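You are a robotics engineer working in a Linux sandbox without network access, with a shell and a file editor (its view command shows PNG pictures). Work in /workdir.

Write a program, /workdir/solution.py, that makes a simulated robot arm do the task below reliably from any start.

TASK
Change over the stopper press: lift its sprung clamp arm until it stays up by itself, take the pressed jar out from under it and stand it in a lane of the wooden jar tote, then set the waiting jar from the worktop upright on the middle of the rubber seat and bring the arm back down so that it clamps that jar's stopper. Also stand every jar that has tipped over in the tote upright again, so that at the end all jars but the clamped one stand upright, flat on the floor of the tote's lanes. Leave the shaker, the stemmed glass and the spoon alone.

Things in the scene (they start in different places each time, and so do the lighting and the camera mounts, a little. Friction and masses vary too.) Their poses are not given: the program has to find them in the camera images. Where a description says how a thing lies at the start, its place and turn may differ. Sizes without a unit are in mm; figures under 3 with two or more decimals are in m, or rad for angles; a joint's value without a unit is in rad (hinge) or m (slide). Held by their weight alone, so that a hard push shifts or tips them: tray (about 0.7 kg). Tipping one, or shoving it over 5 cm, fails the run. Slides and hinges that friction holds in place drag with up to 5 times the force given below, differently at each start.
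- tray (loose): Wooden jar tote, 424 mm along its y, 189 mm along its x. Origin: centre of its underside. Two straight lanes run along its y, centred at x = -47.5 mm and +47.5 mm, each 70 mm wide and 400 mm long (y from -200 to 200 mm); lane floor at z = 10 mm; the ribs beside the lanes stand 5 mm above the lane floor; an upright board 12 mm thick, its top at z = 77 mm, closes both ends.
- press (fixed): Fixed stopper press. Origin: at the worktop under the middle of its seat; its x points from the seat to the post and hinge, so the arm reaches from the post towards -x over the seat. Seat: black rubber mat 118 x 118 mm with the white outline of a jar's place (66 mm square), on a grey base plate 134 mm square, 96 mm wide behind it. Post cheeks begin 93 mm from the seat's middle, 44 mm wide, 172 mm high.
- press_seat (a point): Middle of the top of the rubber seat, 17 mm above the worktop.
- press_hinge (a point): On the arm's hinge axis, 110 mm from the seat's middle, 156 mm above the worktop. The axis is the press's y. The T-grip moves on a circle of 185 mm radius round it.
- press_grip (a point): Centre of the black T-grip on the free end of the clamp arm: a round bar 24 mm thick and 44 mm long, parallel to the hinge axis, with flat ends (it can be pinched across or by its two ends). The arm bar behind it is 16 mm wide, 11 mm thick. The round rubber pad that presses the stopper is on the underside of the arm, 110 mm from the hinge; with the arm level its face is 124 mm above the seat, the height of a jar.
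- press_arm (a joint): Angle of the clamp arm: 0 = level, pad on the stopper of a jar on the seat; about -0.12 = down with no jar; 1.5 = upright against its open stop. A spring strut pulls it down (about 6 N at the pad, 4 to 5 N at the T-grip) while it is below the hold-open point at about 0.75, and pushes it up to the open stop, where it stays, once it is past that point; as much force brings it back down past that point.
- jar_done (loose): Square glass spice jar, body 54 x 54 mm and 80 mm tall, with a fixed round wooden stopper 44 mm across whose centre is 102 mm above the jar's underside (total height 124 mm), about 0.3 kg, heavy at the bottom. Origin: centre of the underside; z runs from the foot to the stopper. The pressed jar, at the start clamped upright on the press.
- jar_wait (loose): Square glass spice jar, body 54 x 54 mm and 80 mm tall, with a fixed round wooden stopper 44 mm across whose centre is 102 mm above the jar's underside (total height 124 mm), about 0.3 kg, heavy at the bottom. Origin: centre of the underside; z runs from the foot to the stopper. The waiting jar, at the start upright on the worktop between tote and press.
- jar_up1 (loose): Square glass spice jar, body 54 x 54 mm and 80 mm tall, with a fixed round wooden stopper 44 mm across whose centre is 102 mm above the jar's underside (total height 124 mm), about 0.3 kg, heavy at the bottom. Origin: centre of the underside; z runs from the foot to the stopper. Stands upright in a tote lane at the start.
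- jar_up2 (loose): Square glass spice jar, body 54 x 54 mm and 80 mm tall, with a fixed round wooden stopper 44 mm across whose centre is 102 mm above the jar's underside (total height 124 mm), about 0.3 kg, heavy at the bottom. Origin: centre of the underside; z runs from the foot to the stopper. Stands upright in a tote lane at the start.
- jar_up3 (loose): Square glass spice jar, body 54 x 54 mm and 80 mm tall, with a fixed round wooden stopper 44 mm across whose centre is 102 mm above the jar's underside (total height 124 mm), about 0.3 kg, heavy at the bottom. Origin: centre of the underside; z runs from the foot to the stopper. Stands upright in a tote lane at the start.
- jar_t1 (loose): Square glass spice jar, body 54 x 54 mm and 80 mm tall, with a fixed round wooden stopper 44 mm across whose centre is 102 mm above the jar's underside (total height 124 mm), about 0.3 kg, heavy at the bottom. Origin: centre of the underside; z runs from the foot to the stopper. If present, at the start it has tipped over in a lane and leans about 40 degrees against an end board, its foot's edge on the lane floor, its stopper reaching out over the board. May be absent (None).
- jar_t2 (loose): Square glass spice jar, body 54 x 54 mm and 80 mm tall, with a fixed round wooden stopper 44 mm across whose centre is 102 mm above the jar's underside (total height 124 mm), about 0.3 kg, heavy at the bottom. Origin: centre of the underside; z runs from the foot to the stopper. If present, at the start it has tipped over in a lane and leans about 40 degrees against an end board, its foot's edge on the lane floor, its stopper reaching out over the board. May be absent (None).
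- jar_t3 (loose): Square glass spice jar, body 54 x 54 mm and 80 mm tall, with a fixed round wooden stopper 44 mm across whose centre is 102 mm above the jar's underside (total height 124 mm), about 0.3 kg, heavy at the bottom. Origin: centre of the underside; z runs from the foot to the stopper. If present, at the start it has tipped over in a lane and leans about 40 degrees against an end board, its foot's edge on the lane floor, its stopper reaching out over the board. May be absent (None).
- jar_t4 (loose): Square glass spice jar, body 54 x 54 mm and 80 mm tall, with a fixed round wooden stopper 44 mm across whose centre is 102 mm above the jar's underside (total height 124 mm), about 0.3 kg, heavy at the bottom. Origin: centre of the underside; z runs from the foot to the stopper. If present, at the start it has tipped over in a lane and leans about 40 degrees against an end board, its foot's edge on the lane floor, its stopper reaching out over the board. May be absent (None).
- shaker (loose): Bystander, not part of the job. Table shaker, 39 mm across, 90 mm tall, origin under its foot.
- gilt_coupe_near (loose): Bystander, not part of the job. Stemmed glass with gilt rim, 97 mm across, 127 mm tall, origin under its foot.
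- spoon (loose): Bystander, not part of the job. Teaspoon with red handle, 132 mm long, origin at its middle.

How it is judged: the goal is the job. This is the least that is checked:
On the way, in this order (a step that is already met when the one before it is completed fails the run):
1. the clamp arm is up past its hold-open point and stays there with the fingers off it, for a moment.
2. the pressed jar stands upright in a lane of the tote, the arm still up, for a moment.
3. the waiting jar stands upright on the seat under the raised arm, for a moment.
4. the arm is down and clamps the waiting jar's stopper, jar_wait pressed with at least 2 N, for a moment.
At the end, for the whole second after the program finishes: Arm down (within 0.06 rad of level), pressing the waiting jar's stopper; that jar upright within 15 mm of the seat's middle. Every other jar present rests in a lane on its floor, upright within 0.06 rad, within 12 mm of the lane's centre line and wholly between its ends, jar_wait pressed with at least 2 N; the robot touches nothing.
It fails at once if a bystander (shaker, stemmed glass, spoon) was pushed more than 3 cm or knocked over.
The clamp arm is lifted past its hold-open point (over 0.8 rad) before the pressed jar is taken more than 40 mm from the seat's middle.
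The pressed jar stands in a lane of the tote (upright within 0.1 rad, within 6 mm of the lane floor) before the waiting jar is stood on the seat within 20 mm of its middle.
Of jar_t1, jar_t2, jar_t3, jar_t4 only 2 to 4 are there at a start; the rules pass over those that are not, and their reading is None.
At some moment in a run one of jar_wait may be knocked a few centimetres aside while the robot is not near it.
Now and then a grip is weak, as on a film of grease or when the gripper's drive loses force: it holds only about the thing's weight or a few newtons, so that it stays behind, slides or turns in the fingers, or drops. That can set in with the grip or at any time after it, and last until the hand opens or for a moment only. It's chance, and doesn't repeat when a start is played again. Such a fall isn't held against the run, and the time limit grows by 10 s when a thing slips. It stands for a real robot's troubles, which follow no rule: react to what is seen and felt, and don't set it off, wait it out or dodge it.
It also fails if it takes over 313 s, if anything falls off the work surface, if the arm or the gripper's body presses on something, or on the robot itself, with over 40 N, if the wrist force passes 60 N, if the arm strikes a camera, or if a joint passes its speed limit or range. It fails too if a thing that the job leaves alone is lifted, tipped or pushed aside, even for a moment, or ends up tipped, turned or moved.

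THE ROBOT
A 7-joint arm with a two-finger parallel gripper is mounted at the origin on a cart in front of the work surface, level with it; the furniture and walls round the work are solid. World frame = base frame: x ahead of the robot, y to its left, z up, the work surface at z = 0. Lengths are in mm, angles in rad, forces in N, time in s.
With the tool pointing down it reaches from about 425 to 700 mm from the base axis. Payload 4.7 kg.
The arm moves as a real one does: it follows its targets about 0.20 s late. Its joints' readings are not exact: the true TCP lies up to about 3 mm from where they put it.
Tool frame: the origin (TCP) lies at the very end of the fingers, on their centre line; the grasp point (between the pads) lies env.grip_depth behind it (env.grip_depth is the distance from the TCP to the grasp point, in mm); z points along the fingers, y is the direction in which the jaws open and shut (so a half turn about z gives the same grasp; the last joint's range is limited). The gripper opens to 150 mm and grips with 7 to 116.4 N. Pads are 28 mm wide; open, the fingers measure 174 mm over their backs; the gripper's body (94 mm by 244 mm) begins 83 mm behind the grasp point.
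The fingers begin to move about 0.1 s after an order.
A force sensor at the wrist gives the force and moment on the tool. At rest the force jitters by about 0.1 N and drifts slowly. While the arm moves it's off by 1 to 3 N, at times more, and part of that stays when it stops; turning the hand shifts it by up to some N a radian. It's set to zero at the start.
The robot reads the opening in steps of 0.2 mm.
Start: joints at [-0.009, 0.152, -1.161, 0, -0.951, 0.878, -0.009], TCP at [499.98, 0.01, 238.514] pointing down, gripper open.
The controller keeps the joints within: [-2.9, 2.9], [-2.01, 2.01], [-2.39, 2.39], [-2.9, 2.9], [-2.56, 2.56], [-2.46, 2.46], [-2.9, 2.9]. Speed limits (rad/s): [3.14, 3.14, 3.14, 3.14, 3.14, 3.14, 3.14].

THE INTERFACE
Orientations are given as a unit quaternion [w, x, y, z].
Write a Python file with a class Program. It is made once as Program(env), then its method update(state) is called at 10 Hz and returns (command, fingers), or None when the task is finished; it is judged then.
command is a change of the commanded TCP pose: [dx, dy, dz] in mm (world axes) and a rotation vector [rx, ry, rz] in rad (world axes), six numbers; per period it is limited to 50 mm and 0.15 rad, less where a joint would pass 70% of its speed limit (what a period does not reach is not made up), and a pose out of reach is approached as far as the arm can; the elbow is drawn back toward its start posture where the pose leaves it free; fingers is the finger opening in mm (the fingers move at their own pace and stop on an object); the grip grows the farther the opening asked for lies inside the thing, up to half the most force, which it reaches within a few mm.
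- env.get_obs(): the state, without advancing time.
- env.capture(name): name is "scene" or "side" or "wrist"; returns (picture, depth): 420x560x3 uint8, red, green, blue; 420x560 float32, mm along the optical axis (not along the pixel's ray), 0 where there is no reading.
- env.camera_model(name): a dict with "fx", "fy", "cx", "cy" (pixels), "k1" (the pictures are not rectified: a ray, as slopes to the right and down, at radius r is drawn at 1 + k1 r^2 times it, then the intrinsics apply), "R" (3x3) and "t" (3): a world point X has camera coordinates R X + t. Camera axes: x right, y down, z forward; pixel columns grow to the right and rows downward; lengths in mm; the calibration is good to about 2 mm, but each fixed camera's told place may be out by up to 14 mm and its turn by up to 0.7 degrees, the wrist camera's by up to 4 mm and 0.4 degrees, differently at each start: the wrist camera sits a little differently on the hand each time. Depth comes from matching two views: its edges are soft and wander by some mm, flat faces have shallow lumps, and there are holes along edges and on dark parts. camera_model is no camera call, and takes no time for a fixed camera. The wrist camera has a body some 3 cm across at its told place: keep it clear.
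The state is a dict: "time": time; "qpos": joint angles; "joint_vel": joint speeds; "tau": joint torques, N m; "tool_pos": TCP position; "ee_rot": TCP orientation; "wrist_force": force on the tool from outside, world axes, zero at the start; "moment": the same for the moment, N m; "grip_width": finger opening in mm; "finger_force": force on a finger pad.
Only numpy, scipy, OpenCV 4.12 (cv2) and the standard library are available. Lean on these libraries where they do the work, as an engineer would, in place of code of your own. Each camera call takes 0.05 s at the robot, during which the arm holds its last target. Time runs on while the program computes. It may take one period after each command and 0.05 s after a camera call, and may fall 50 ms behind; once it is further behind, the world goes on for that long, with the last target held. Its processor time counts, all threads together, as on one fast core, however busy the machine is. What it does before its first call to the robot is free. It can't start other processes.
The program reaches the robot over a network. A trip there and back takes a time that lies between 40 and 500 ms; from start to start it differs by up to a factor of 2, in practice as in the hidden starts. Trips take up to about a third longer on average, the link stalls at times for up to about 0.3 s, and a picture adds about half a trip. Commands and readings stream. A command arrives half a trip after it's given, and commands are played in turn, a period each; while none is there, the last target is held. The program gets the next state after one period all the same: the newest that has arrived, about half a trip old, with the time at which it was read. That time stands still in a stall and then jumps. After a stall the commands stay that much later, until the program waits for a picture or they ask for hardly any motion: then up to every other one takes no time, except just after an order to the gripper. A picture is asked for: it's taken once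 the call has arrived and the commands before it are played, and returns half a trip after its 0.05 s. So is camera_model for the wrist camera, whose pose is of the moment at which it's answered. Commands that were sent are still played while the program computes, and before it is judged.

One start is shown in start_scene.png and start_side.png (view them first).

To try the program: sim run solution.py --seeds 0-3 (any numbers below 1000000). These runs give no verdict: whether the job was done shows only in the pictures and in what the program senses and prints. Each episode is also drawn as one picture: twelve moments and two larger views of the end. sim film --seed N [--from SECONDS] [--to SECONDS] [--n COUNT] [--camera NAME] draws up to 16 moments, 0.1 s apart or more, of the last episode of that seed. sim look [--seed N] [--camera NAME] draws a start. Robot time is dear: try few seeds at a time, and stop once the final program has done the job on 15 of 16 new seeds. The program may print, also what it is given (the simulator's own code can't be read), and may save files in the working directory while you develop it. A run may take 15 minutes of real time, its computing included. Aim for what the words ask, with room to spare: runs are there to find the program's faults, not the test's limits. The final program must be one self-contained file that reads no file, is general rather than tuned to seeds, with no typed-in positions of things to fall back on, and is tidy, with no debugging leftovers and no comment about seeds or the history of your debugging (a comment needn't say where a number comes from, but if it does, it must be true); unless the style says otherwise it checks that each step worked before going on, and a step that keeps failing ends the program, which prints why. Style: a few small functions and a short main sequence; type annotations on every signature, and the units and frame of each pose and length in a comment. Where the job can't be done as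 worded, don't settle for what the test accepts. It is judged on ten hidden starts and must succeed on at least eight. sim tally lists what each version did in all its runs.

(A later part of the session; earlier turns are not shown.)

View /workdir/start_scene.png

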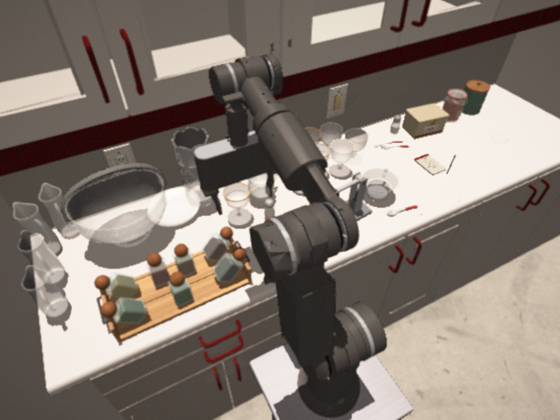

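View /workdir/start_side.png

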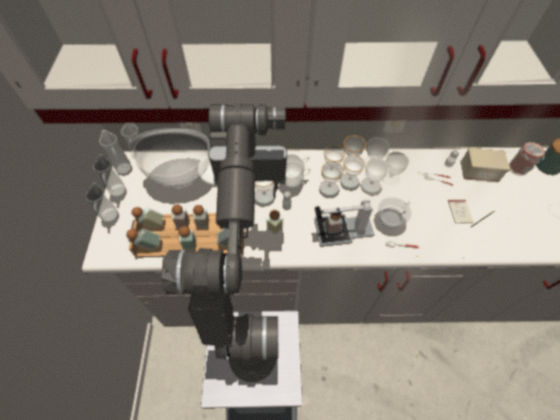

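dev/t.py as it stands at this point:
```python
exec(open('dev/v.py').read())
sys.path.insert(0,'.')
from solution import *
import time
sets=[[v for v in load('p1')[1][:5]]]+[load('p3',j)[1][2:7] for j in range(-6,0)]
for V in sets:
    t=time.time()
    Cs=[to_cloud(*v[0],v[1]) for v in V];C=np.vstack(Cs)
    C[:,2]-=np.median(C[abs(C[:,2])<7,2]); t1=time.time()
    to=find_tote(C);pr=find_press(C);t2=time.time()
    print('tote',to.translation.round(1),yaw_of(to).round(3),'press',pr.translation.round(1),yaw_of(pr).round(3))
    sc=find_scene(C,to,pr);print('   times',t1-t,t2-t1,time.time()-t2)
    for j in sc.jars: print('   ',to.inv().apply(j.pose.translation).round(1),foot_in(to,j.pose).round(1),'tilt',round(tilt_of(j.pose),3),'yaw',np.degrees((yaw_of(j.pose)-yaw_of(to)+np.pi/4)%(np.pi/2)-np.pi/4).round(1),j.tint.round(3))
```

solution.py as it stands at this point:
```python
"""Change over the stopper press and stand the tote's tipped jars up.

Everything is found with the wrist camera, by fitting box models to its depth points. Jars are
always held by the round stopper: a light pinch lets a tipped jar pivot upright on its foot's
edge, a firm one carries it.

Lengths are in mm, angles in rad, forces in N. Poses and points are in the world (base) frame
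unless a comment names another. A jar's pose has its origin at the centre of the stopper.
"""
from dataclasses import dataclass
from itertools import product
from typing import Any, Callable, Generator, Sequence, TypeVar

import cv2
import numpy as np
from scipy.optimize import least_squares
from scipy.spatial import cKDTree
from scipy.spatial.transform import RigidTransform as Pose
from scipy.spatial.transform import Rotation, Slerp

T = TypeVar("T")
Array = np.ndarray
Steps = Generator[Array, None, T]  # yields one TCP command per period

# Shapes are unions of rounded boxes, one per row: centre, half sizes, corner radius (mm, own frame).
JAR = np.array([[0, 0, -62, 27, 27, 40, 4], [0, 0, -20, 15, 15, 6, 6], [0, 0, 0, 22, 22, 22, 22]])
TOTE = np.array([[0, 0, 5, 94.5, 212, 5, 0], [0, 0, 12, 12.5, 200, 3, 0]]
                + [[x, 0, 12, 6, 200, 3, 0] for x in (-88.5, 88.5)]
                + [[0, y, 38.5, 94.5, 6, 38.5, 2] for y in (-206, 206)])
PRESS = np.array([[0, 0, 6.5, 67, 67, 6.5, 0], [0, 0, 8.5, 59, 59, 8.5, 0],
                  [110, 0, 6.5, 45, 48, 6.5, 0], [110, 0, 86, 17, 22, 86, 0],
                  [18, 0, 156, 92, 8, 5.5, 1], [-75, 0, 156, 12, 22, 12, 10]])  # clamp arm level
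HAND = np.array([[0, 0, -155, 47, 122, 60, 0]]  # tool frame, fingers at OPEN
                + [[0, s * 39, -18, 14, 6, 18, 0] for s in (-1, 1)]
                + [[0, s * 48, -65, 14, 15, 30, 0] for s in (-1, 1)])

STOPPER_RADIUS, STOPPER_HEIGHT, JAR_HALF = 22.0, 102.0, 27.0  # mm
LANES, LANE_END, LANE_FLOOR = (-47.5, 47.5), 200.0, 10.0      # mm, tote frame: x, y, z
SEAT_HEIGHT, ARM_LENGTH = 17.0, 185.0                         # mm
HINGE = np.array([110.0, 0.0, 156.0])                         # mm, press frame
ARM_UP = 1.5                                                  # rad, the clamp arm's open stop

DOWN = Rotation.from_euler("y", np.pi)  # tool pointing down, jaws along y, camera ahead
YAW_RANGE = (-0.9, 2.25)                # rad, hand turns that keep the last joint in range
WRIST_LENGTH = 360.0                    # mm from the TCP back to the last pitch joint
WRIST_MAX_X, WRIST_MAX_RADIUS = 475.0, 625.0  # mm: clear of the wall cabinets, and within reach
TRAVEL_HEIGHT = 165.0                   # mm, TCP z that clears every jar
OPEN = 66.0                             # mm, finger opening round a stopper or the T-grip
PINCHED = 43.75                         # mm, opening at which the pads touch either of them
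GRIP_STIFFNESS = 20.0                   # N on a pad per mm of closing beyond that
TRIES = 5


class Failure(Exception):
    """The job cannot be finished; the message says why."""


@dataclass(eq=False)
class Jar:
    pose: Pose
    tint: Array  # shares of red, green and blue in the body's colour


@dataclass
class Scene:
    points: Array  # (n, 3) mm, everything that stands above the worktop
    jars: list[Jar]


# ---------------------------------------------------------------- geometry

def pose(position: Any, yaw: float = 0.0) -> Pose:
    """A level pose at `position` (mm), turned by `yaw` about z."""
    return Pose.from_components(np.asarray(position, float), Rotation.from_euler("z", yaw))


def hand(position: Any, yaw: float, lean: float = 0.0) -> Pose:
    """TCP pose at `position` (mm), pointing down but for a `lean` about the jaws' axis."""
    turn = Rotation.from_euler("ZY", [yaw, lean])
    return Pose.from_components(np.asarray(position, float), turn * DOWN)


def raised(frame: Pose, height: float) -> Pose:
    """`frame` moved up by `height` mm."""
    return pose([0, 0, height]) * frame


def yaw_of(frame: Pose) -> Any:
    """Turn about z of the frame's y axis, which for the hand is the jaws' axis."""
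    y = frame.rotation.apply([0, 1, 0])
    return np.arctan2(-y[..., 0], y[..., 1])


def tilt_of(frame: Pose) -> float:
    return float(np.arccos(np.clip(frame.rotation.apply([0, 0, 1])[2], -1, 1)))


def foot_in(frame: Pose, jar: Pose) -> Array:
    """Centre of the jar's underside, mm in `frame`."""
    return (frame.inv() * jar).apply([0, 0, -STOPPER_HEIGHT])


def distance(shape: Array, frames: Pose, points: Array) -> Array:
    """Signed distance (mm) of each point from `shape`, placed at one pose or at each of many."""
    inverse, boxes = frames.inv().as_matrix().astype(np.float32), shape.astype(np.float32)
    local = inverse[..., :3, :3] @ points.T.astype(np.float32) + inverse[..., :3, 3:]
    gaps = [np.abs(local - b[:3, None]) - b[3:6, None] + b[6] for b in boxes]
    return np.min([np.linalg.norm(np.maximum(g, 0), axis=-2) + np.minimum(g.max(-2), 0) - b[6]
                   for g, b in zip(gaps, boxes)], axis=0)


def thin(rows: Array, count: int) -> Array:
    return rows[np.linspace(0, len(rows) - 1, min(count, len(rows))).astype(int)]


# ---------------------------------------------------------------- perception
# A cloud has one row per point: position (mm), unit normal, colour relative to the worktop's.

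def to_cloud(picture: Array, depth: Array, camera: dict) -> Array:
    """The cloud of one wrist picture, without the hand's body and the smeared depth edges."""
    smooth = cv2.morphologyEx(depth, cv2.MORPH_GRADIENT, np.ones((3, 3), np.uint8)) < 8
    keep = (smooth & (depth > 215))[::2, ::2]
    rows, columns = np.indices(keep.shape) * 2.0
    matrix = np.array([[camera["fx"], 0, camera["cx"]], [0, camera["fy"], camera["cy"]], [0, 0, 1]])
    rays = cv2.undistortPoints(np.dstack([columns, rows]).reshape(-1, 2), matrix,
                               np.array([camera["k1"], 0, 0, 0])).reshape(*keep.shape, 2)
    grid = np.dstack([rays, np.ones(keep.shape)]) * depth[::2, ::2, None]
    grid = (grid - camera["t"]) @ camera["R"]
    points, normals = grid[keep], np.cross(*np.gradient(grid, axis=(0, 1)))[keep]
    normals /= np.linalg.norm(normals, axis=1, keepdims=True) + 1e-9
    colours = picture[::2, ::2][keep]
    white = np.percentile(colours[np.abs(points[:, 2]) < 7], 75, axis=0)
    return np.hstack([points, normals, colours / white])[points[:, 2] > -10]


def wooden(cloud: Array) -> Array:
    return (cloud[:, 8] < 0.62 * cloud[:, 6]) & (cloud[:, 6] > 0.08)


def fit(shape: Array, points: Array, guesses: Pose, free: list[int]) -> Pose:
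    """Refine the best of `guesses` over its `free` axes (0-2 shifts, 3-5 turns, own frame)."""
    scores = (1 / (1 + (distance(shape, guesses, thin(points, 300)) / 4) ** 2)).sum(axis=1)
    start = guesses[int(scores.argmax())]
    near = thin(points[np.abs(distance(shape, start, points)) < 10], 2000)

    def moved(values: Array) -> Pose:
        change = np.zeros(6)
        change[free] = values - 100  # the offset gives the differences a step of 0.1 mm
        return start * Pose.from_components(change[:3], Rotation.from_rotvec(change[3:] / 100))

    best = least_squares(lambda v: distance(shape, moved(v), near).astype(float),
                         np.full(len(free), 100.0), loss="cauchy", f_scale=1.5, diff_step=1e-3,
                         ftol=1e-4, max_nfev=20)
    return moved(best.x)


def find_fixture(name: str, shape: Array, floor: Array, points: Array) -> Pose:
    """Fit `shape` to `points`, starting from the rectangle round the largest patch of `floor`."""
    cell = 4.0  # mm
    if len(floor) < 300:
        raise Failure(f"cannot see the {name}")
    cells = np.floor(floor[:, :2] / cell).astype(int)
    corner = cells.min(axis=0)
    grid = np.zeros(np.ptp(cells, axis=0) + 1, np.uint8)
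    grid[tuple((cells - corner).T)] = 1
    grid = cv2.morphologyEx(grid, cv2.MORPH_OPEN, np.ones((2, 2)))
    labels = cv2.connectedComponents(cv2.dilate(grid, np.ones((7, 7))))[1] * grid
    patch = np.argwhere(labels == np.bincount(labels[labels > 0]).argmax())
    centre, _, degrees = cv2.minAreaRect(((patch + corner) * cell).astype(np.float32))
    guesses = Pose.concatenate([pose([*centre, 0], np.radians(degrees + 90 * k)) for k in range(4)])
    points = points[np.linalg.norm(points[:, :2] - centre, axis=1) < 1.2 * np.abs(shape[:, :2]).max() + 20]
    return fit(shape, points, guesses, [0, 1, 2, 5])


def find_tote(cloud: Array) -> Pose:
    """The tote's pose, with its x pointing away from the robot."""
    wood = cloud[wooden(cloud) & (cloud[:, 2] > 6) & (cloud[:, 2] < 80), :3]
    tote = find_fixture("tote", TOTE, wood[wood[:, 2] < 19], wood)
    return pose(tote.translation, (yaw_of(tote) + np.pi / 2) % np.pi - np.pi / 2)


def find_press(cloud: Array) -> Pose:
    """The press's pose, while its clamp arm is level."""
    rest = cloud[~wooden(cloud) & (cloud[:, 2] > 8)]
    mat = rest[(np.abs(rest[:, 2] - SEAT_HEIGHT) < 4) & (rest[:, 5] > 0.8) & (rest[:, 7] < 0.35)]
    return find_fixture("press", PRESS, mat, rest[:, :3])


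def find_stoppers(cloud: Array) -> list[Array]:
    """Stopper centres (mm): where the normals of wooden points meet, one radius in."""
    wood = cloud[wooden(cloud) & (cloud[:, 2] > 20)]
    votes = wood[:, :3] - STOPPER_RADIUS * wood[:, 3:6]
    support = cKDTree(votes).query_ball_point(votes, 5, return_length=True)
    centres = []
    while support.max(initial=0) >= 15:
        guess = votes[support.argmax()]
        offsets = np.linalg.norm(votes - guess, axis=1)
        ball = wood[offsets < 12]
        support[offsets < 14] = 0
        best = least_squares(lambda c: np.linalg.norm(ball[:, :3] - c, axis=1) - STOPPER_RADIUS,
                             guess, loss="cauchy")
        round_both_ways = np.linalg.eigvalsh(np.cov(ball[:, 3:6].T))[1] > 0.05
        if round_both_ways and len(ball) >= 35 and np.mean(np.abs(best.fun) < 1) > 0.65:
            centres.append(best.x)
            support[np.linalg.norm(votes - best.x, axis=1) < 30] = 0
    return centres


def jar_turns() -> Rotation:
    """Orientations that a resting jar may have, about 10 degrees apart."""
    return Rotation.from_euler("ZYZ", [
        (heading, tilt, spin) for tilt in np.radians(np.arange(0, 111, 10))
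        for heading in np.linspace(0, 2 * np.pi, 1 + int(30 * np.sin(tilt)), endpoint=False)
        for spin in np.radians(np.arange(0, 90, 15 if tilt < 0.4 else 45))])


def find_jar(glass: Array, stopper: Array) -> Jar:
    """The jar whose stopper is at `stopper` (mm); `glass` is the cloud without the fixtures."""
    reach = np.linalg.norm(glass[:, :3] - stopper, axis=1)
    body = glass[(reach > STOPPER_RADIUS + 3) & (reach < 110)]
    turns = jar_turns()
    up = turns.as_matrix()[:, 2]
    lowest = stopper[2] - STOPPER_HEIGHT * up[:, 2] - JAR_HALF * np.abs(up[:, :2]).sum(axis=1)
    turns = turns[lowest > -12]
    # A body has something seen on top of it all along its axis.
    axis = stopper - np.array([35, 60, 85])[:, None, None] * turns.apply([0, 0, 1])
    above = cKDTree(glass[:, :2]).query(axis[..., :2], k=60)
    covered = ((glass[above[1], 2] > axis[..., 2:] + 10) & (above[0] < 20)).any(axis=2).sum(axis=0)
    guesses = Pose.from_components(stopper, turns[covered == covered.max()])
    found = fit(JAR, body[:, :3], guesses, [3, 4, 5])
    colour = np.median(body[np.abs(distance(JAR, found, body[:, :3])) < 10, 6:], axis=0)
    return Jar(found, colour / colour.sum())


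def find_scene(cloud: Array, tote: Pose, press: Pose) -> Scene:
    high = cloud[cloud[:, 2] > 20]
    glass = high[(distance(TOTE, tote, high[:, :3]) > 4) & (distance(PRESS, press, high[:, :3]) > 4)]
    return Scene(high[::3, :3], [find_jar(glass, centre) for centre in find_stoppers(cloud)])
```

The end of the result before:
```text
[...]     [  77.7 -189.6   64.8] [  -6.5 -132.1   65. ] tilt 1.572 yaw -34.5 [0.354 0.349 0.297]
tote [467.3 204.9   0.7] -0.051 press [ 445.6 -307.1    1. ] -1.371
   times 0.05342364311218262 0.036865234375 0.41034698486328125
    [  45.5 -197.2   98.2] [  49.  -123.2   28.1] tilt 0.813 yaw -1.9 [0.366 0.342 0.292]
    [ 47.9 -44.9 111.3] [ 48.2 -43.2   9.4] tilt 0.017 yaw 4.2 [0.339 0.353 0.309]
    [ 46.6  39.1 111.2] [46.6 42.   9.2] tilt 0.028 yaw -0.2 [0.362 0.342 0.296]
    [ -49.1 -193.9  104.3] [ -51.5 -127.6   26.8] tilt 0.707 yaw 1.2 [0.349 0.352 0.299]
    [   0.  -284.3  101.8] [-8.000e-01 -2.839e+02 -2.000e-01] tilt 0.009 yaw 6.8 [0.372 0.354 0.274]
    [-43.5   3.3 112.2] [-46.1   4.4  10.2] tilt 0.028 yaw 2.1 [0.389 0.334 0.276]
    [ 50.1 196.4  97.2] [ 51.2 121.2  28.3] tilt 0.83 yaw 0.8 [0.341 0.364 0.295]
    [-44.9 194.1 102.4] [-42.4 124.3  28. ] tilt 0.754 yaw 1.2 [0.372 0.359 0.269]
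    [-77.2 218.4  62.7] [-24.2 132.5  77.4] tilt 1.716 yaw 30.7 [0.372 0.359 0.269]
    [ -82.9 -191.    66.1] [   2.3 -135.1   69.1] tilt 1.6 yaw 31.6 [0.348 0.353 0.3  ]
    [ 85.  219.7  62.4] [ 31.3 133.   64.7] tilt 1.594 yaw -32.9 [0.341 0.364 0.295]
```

```bash
cd /workdir; cat > dev/t2.py <<'E'
exec(open('dev/v.py').read())
sys.path.insert(0,'.')
from solution import *
sets=[[v for v in load('p1')[1][:5]]]+[load('p3',j)[1][2:7] for j in range(-6,0)]
ims=[]
for V in sets:
    C=np.vstack([to_cloud(*v[0],v[1]) for v in V])
    C[:,2]-=np.median(C[abs(C[:,2])<7,2])
    rest = C[~wooden(C) & (C[:, 2] > 8)]
    mat = rest[(np.abs(rest[:, 2] - SEAT_HEIGHT) < 4) & (rest[:, 5] > 0.8) & (rest[:, 7] < 0.35)]
    col=np.clip(C[:,6:]*200,0,255).astype(np.uint8)
    col[wooden(C)]=(0,200,0)
    k=~wooden(C)&(abs(C[:,2]-17)<4)&(C[:,5]>.8)&(C[:,7]<.35);col[k]=(255,0,0)
    ims.append(top(C[:,:3],col,np.ones(len(C),bool),res=1.4,rad=2,xr=(300,650),zmax=240)[0])
    k=(C[:,1]<-200)&(abs(C[:,2]-17.5)<2);print(np.percentile(C[k,6:],[10,50,90],axis=0).round(2).tolist())
    for c in find_stoppers(C):
        d=np.linalg.norm(C[:,:3]-c,axis=1);k=(d<25)&(C[:,2]>c[2])
        b=C[k];print('  ',c.round(),k.sum(),np.mean(abs(d[k]-22)<1.5).round(2),np.linalg.eigvalsh(np.cov(b[:,3:6].T)).round(3),np.median(b[:,7]/b[:,6]).round(2),np.median(b[:,8]/b[:,6]).round(2))
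cv2.imwrite('m.png',sheet(ims,2))
E
OMP_NUM_THREADS=1 python3 dev/t2.py
```

View /workdir/m.png

```text
[[0.15, 0.14, 0.13], [0.21, 0.2, 0.19], [0.54, 0.53, 0.56]]
   [541.  92.  99.] 1467 0.85 [0.064 0.233 0.265] 0.61 0.39
   [528. 246. 112.] 1022 0.9 [0.065 0.197 0.276] 0.59 0.36
   [521. 331. 112.] 724 0.94 [0.049 0.224 0.245] 0.58 0.34
   [462. -29. 103.] 848 0.88 [0.087 0.237 0.294] 0.58 0.35
   [425. 279. 112.] 562 0.89 [0.039 0.228 0.238] 0.54 0.28
   [409. 472. 104.] 377 0.95 [0.039 0.204 0.224] 0.54 0.28
   [503. 484.  98.] 361 0.94 [0.035 0.205 0.221] 0.55 0.3
   [447.  84. 100.] 1056 0.78 [0.068 0.218 0.296] 0.56 0.33
   [578.  70.  65.] 162 0.54 [0.089 0.126 0.534] 0.75 0.49
   [416.  55.  67.] 192 0.48 [0.086 0.115 0.536] 0.74 0.46
[[0.06, 0.06, 0.05], [0.11, 0.1, 0.11], [0.64, 0.67, 0.67]]
   [ 505. -118.  102.] 1320 0.86 [0.079 0.234 0.307] 0.6 0.29
   [504. 115. 112.] 1123 0.88 [0.066 0.229 0.264] 0.59 0.29
   [510. 200. 112.] 1133 0.91 [0.067 0.23  0.258] 0.59 0.29
   [416. 165. 113.] 733 0.93 [0.05  0.226 0.23 ] 0.59 0.29
   [524. 348. 103.] 738 0.93 [0.052 0.216 0.239] 0.58 0.29
   [426. 359.  99.] 744 0.91 [0.045 0.215 0.228] 0.58 0.29
   [ 446. -255.  119.] 110 0.86 [0.034 0.128 0.726] 0.58 0.29
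[[0.06, 0.06, 0.06], [0.14, 0.14, 0.14], [0.75, 0.75, 0.73]]
   [523. 145. 112.] 1170 0.91 [0.067 0.236 0.263] 0.61 0.31
   [532. -16. 102.] 1174 0.83 [0.062 0.229 0.272] 0.61 0.31
   [526. 219. 112.] 1010 0.85 [0.068 0.239 0.281] 0.61 0.31
   [428. 179. 113.] 748 0.95 [0.047 0.22  0.241] 0.61 0.31
   [521. 373. 103.] 742 0.91 [0.052 0.234 0.247] 0.61 0.31
   [424. 371. 104.] 759 0.9 [0.046 0.215 0.229] 0.62 0.32
   [ 416. -240.  118.] 130 0.89 [0.032 0.194 0.602] 0.61 0.31
   [459. -12.  66.] 153 0.56 [0.068 0.094 0.507] 0.87 0.56
   [ 432. -104.  104.] 977 0.73 [0.074 0.236 0.268] 0.61 0.31
[[0.14, 0.12, 0.11], [0.18, 0.17, 0.16], [0.75, 0.73, 0.66]]
   [516. 166. 112.] 1128 0.9 [0.069 0.232 0.264] 0.58 0.28
   [460. -69. 102.] 894 0.85 [0.085 0.222 0.286] 0.59 0.31
   [502.   7. 103.] 974 0.91 [0.065 0.209 0.283] 0.58 0.28
   [521. 240. 111.] 798 0.91 [0.064 0.225 0.267] 0.59 0.28
   [426. 213. 112.] 699 0.9 [0.047 0.215 0.237] 0.57 0.26
   [534. 394. 102.] 555 0.85 [0.042 0.231 0.242] 0.57 0.26
   [469. -77.  68.] 310 0.47 [0.037 0.17  0.26 ] 0.91 0.73
   [ 407. -285.  123.] 72 0.83 [0.023 0.142 0.242] 0.57 0.29
   [503. 235.  76.] 357 0.36 [0.048 0.195 0.229] 0.83 0.75
[[0.06, 0.05, 0.05], [0.15, 0.13, 0.11], [0.65, 0.59, 0.49]]
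   [514. -53. 101.] 1065 0.91 [0.058 0.22  0.264] 0.56 0.24
   [528. 220. 111.] 992 0.91 [0.056 0.234 0.27 ] 0.56 0.24
   [426.  72. 103.] 968 0.87 [0.083 0.226 0.354] 0.56 0.24
   [532. 307. 111.] 768 0.94 [0.048 0.221 0.241] 0.57 0.24
   [434. 266. 112.] 722 0.97 [0.045 0.211 0.243] 0.55 0.23
   [444. 463.  98.] 387 0.95 [0.044 0.205 0.234] 0.57 0.24
   [ 452. -266.  118.] 144 0.88 [0.053 0.191 0.552] 0.55 0.24
   [514. 214.  75.] 420 0.41 [0.042 0.202 0.238] 0.84 0.78
   [566. 478.  64.] 87 0.71 [0.051 0.088 0.418] 0.84 0.47
   [389.  47.  67.] 196 0.43 [0.095 0.11  0.504] 0.71 0.4
[[0.09, 0.08, 0.07], [0.14, 0.13, 0.12], [0.75, 0.74, 0.69]]
   [516. 148. 112.] 1203 0.9 [0.057 0.234 0.252] 0.58 0.26
   [512.  -5.  98.] 1117 0.86 [0.061 0.239 0.266] 0.58 0.26
   [519. 232. 111.] 832 0.89 [0.064 0.235 0.275] 0.58 0.26
   [ 420. -121.  103.] 713 0.92 [0.047 0.205 0.239] 0.58 0.26
   [419. 191. 113.] 777 0.93 [0.052 0.226 0.241] 0.58 0.26
   [524. 389.  97.] 637 0.86 [0.042 0.223 0.226] 0.58 0.26
   [422. -76. 102.] 362 0.94 [0.042 0.224 0.236] 0.59 0.26
   [ 435. -272.  119.] 106 0.85 [0.035 0.212 0.421] 0.57 0.25
   [427. 184.  76.] 253 0.57 [0.039 0.154 0.231] 0.75 0.67
   [543.   2.  66.] 124 0.53 [0.096 0.112 0.478] 0.77 0.43
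[[0.05, 0.05, 0.04], [0.12, 0.11, 0.1], [0.63, 0.62, 0.57]]
   [503.   6.  99.] 1066 0.91 [0.062 0.227 0.277] 0.55 0.26
   [513. 158. 112.] 1139 0.85 [0.071 0.238 0.267] 0.55 0.26
   [516. 242. 112.] 769 0.92 [0.06  0.225 0.259] 0.56 0.26
   [408.  14. 105.] 733 0.94 [0.053 0.22  0.258] 0.55 0.26
   [453. -79. 103.] 834 0.85 [0.092 0.217 0.346] 0.55 0.26
   [424. 210. 113.] 747 0.93 [0.054 0.216 0.233] 0.55 0.25
   [527. 399.  98.] 557 0.89 [0.044 0.213 0.244] 0.56 0.26
   [432. 401. 103.] 506 0.9 [0.05  0.221 0.251] 0.56 0.26
   [401. 427.  63.] 115 0.82 [0.051 0.101 0.297] 0.69 0.38
   [375.  18.  67.] 115 0.53 [0.103 0.119 0.4  ] 0.68 0.39
   [563. 420.  63.] 71 0.7 [0.06  0.121 0.321] 0.72 0.41
```

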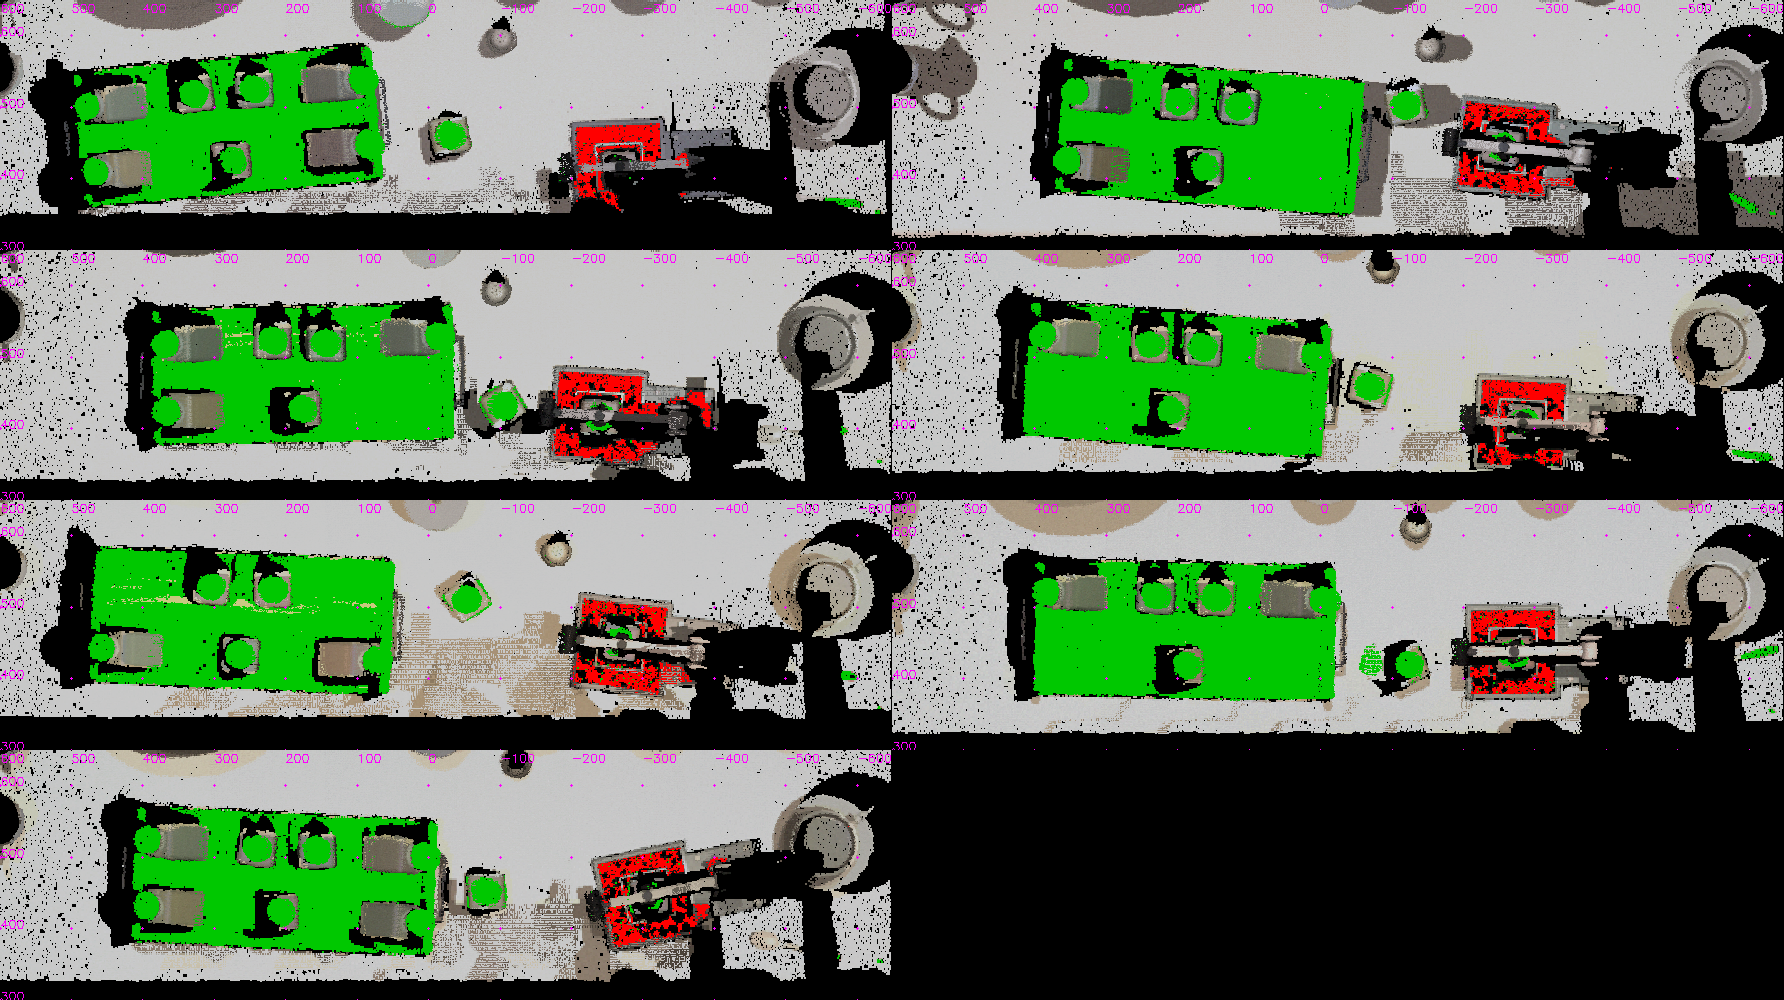

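```bash
cd /workdir; python3 - <<'E'
s=open('solution.py').read()
a=s.index('def wooden(');b=s.index('def fit(')
s=s[:a]+s[b:]
a=s.index('def find_fixture(')
s=s[:a]+'''def find_tote(cloud: Array) -> Pose:
    """The tote's pose, with its x pointing away from the robot."""
    wood = cloud[(cloud[:, 8] < 0.65 * cloud[:, 6]) & (cloud[:, 2] > 6) & (cloud[:, 2] < 80), :3]
    grid, cell = np.zeros((400, 400), np.uint8), 4.0  # top view from (0, -800), mm per cell
    cells = ((wood[wood[:, 2] < 19, :2] + [0, 800]) / cell).astype(int).clip(0, 399)
    grid[tuple(cells.T)] = 1
    labels = cv2.connectedComponents(cv2.morphologyEx(grid, cv2.MORPH_OPEN, np.ones((2, 2))))[1]
    if np.count_nonzero(labels) < 1000:
        raise Failure("cannot see the tote")
    floor = np.argwhere(np.bincount(labels.ravel())[labels] * (labels > 0) > 200) * cell - [0, 800]
    centre, _, degrees = cv2.minAreaRect(floor.astype(np.float32))
    yaw = np.radians((degrees + 45) % 90 - 45)
    guesses = Pose.concatenate([pose([*centre, 0], yaw) * pose([0, y, 0]) for y in range(-12, 13, 3)])
    return fit(TOTE, wood, guesses, [0, 1, 2, 5])


def find_press(cloud: Array) -> Pose:
    """The press's pose, from its dark seat and the bar of its level clamp arm."""
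    flat = cloud[cloud[:, 5] > 0.9]
    mat = flat[(np.abs(flat[:, 2] - SEAT_HEIGHT) < 3) & (flat[:, 6:].max(axis=1) < 0.27), :2]
    seat = np.median(mat, axis=0) if len(mat) > 100 else np.full(2, np.inf)
    near = cloud[(np.linalg.norm(cloud[:, :2] - seat, axis=1) < 150) & (cloud[:, 2] > 8), :3]
    bar = near[np.abs(near[:, 2] - HINGE[2] - BAR_HALF) < 4]
    if len(bar) < 100:
        raise Failure("cannot see the press")
    along, origin = cv2.fitLine(bar[:, :2].astype(np.float32), cv2.DIST_HUBER, 0, 0.01, 0.01).reshape(2, 2)
    middle, yaw = origin + along * ((seat - origin) @ along), np.arctan2(along[1], along[0])
    guesses = Pose.concatenate([pose([*middle, 0], yaw + flip) * pose([x, 0, 0])
                                for flip in (0, np.pi) for x in range(-45, 46, 5)])
    points = np.vstack([thin(near[near[:, 2] < 140], 2000), thin(near[near[:, 2] > 140], 2000)])
    return fit(PRESS, points, guesses, [0, 1, 2, 5])


def stopper_coloured(cloud: Array) -> Array:
    red, green, blue = cloud[:, 6:].T
    return (green < 0.68 * red) & (blue < 0.52 * red) & (red > 0.06)


def find_stoppers(cloud: Array) -> list[Array]:
    """Centres (mm) of the stoppers seen from above: where their normals meet, one radius in."""
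    wood = cloud[stopper_coloured(cloud) & (cloud[:, 2] > 20)]
    votes = wood[:, :3] - STOPPER_RADIUS * wood[:, 3:6]
    support = cKDTree(votes).query_ball_point(votes, 5, return_length=True)
    centres = []
    while support.max(initial=0) >= 20:
        guess = votes[support.argmax()]
        offsets = np.linalg.norm(votes - guess, axis=1)
        ball = wood[offsets < 12]
        support[offsets < 14] = 0
        best = least_squares(lambda c: np.linalg.norm(ball[:, :3] - c, axis=1) - STOPPER_RADIUS,
                             guess, loss="cauchy")
        curved = np.linalg.eigvalsh(np.cov(ball[:, 3:6].T))[1] > 0.08
        if curved and np.sum(ball[:, 5] > 0.9) >= 12 and np.mean(np.abs(best.fun) < 1.5) > 0.7:
            centres.append(best.x)
            support[np.linalg.norm(votes - best.x, axis=1) < 30] = 0
    return centres


def jar_turns() -> Rotation:
    """Orientations that a resting jar may have, about 10 degrees apart."""
    return Rotation.from_euler("ZYZ", [
        (heading, tilt, spin) for tilt in np.radians(np.arange(0, 111, 10))
        for heading in np.linspace(0, 2 * np.pi, 1 + int(30 * np.sin(tilt)), endpoint=False)
        for spin in np.radians(np.arange(0, 90, 15 if tilt < 0.4 else 45))])


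def find_jar(loose: Array, stopper: Array) -> Jar:
    """The jar whose stopper is at `stopper` (mm); `loose` is the cloud without tote and press."""
    near = loose[np.linalg.norm(loose[:, :3] - stopper, axis=1) < 115]
    body = near[~stopper_coloured(near)]
    if len(body) < 50:
        raise Failure("cannot see the body of a jar")
    # Only turns with something seen above the jar's axis all along it are tried.
    turns = jar_turns()
    axis = stopper - np.array([35, 50, 65, 85])[:, None, None] * turns.apply([0, 0, 1])
    gaps, nearest = cKDTree(near[:, :2]).query(axis[..., :2], k=12)
    covered = ((near[nearest, 2] > axis[..., 2:] + 15) & (gaps < 8)).any(axis=2).sum(axis=0)
    guesses = Pose.from_components(stopper, turns[covered >= covered.max() - 1])
    found = fit(JAR, body[:, :3], guesses, [3, 4, 5])
    colour = np.median(body[np.abs(distance(JAR, found, body[:, :3])) < 10, 6:], axis=0)
    return Jar(found, colour / colour.sum())


def find_scene(cloud: Array, tote: Pose, press: Pose) -> Scene:
    high = cloud[cloud[:, 2] > 20]
    loose = high[(distance(TOTE, tote, high[:, :3]) > 4) & (distance(PRESS, press, high[:, :3]) > 4)]
    return Scene(high[::3, :3], [find_jar(loose, centre) for centre in find_stoppers(loose)])
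'''
s=s.replace("SEAT_HEIGHT, ARM_LENGTH = 17.0, 185.0                         # mm","SEAT_HEIGHT, ARM_LENGTH, BAR_HALF = 17.0, 185.0, 5.5          # mm")
open('solution.py','w').write(s)
E
OMP_NUM_THREADS=1 python3 dev/t.py
```

```text
tote [474.  284.9   0.7] 0.095 press [ 416.9 -268.2    0.6] -1.533
   times 0.08233880996704102 0.07626199722290039 0.20426130294799805
    [  48.  -198.6   97.8] [  49.  -123.8   28.4] tilt 0.822 yaw -0.8 [0.346 0.336 0.319]
    [ 49.7 -43.6 111.1] [ 50.4 -41.6   9.2] tilt 0.021 yaw -2.9 [0.336 0.348 0.316]
    [ -45.4 -197.8   98.7] [ -45.3 -123.4   28.9] tilt 0.817 yaw -0.5 [0.366 0.323 0.311]
    [ 51.4  41.3 111.1] [52.5 43.2  9.2] tilt 0.022 yaw 2.4 [0.364 0.335 0.301]
    [ -42.  -311.2  102. ] [ -45.1 -308.9    0. ] tilt 0.037 yaw 4.9 [0.359 0.347 0.294]
    [-49.1  -1.6 111.6] [-52.5  -1.3   9.6] tilt 0.034 yaw -2.1 [0.374 0.323 0.303]
    [-47.1 192.3 103.7] [-51.8 125.   27.3] tilt 0.723 yaw -1.5 [0.366 0.347 0.287]
    [ 47.5 195.9  97.5] [ 49.6 120.6  28.7] tilt 0.83 yaw 1.7 [0.331 0.351 0.318]
tote [460.3 159.9   0.7] -0.084 press [ 443.5 -256.8    0.6] -1.683
   times 0.0718233585357666 0.07620716094970703 0.16855716705322266
    [  67.9 -273.5  101.5] [  69.4 -274.4   -0.5] tilt 0.017 yaw 16.1 [0.354 0.349 0.297]
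    [ 47.3 -41.4 111.4] [ 49.4 -39.1   9.4] tilt 0.03 yaw -1.7 [0.338 0.348 0.315]
    [ 46.6  44.  111.2] [47.1 46.6  9.2] tilt 0.025 yaw 1.1 [0.356 0.322 0.322]
    [-44.5   1.2 111.8] [-45.5   2.4   9.8] tilt 0.016 yaw 4.6 [0.347 0.333 0.319]
    [ 47.8 193.2 101.9] [ 50.7 123.8  27.2] tilt 0.749 yaw 1.4 [0.329 0.358 0.313]
    [-51.3 195.1  97.8] [-54.7 119.9  29. ] tilt 0.83 yaw -1.1 [0.376 0.35  0.274]
tote [476.6 179.3   1.1] 0.023 press [ 418.2 -237.4    0.7] -1.644
   times 0.06672000885009766 0.06904935836791992 0.1678164005279541
    [ 45.4 -35.6 110.7] [ 45.6 -34.5   8.7] tilt 0.011 yaw -0.6 [0.329 0.361 0.31 ]
    [  50.6 -196.7  100.5] [  52.4 -126.2   26.8] tilt 0.763 yaw -1.9 [0.337 0.35  0.312]
    [ -51.  -282.8  101.8] [-5.330e+01 -2.825e+02 -2.000e-01] tilt 0.023 yaw 29.6 [0.368 0.357 0.275]
    [ 50.7  39.1 110.4] [52.1 40.8  8.5] tilt 0.022 yaw -3.1 [0.352 0.344 0.305]
    [-48.7   0.8 111.7] [-50.3   2.6   9.8] tilt 0.024 yaw 0.1 [0.378 0.334 0.288]
    [ 48.9 192.4 102.1] [ 50.9 124.1  26.4] tilt 0.735 yaw 1.1 [0.329 0.365 0.307]
    [-47.9 193.2 102.9] [-51.2 124.5  27.6] tilt 0.74 yaw -1.2 [0.37  0.358 0.272]
tote [469.9 204.8   0.9] -0.077 press [ 4.077e+02 -2.828e+02  4.000e-01] -1.64
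   times 0.06538605690002441 0.07393145561218262 0.16898369789123535
    [ 49.2 -34.8 110.7] [ 49.5 -33.8   8.7] tilt 0.01 yaw 0.9 [0.344 0.357 0.299]
    [  47.2 -194.9  101.6] [  52.9 -125.6   27.1] tilt 0.751 yaw -3.3 [0.356 0.35  0.294]
    [  11.2 -273.2  101.4] [  11.8 -271.1   -0.6] tilt 0.022 yaw -11.7 [0.379 0.351 0.27 ]
    [ 48.5  39.5 110.5] [48.2 38.5  8.5] tilt 0.01 yaw -1.4 [0.387 0.324 0.289]
    [-44.5   5.2 111.5] [-47.5   5.9   9.6] tilt 0.03 yaw -2.4 [0.367 0.339 0.294]
    [ 49.5 193.7 101.4] [ 52.1 124.7  26.3] tilt 0.742 yaw 1.0 [0.345 0.366 0.289]
tote [4.813e+02 2.649e+02 1.000e-01] -0.047 press [ 447.2 -270.9    0. ] -1.701
   times 0.059461355209350586 0.07445073127746582 0.13671088218688965
    [  47.  -316.   101.3] [  48.6 -313.4   -0.6] tilt 0.031 yaw 34.1 [0.384 0.355 0.261]
    [ 48.6 -43.  111.1] [ 49.2 -41.3   9.1] tilt 0.018 yaw 3.7 [0.384 0.327 0.289]
    [ -46.7 -195.4  102.7] [ -47.4 -125.8   28.1] tilt 0.75 yaw 0.3 [0.385 0.336 0.28 ]
    [ 49.   44.  111.1] [50.8 45.1  9.1] tilt 0.02 yaw -4.2 [0.368 0.336 0.295]
    [-47.6  -1.3 111.7] [-47.8   2.    9.7] tilt 0.032 yaw -2.9 [0.378 0.364 0.258]
    [-46.9 196.3  98.2] [-42.2 121.5  29.1] tilt 0.826 yaw 2.9 [0.345 0.357 0.298]
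tote [468.4 193.3   1.1] -0.017 press [ 4.371e+02 -2.709e+02  2.000e-01] -1.576
   times 0.06153273582458496 0.07146477699279785 0.18541884422302246
    [ 48.7 -44.8 110.4] [ 49.5 -44.3   8.4] tilt 0.009 yaw -0.1 [0.388 0.338 0.274]
    [  46.8 -197.6   97.3] [  49.4 -122.3   28.5] tilt 0.831 yaw -2.1 [0.354 0.349 0.297]
    [ 50.   39.8 109.8] [49.7 40.3  7.8] tilt 0.006 yaw -2.5 [0.342 0.363 0.295]
    [ -42.8 -314.7  101.9] [ -43.1 -311.1    0. ] tilt 0.035 yaw 22.8 [0.392 0.349 0.259]
    [-49.6  -3.3 111.5] [-50.7  -2.5   9.5] tilt 0.014 yaw 2.9 [0.41  0.316 0.274]
    [ 52.  196.4  96.3] [ 54.7 120.7  28. ] tilt 0.837 yaw 1.8 [0.342 0.368 0.29 ]
    [ -41.8 -270.1  100.7] [ -43.7 -348.4   35.4] tilt 0.876 yaw 27.4 [0.396 0.348 0.256]
tote [467.5 204.8   0.8] -0.051 press [ 446.1 -306.9    0.9] -1.37
   times 0.06244945526123047 0.06583476066589355 0.19925665855407715
    [  45.4 -197.    98.2] [  48.7 -123.    28.1] tilt 0.812 yaw -1.8 [0.366 0.342 0.292]
    [ 47.7 -44.8 111.3] [ 48.  -43.1   9.3] tilt 0.017 yaw 4.3 [0.339 0.352 0.309]
    [ 46.3  39.3 111.2] [46.3 42.1  9.2] tilt 0.028 yaw -0.1 [0.362 0.341 0.298]
    [ -49.2 -193.8  104.3] [ -51.6 -127.6   26.7] tilt 0.707 yaw 1.2 [0.348 0.353 0.298]
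    [  -0.  -284.1  101.8] [-9.000e-01 -2.839e+02 -2.000e-01] tilt 0.009 yaw 6.8 [0.366 0.351 0.283]
    [-43.7   3.3 112.2] [-46.4   4.5  10.2] tilt 0.028 yaw 2.2 [0.38  0.337 0.282]
    [ 49.8 196.5  97.2] [ 50.8 121.3  28.3] tilt 0.83 yaw 0.8 [0.341 0.364 0.295]
    [-45.2 194.1 102.3] [-42.5 124.3  28. ] tilt 0.754 yaw 1.3 [0.372 0.359 0.269]
```

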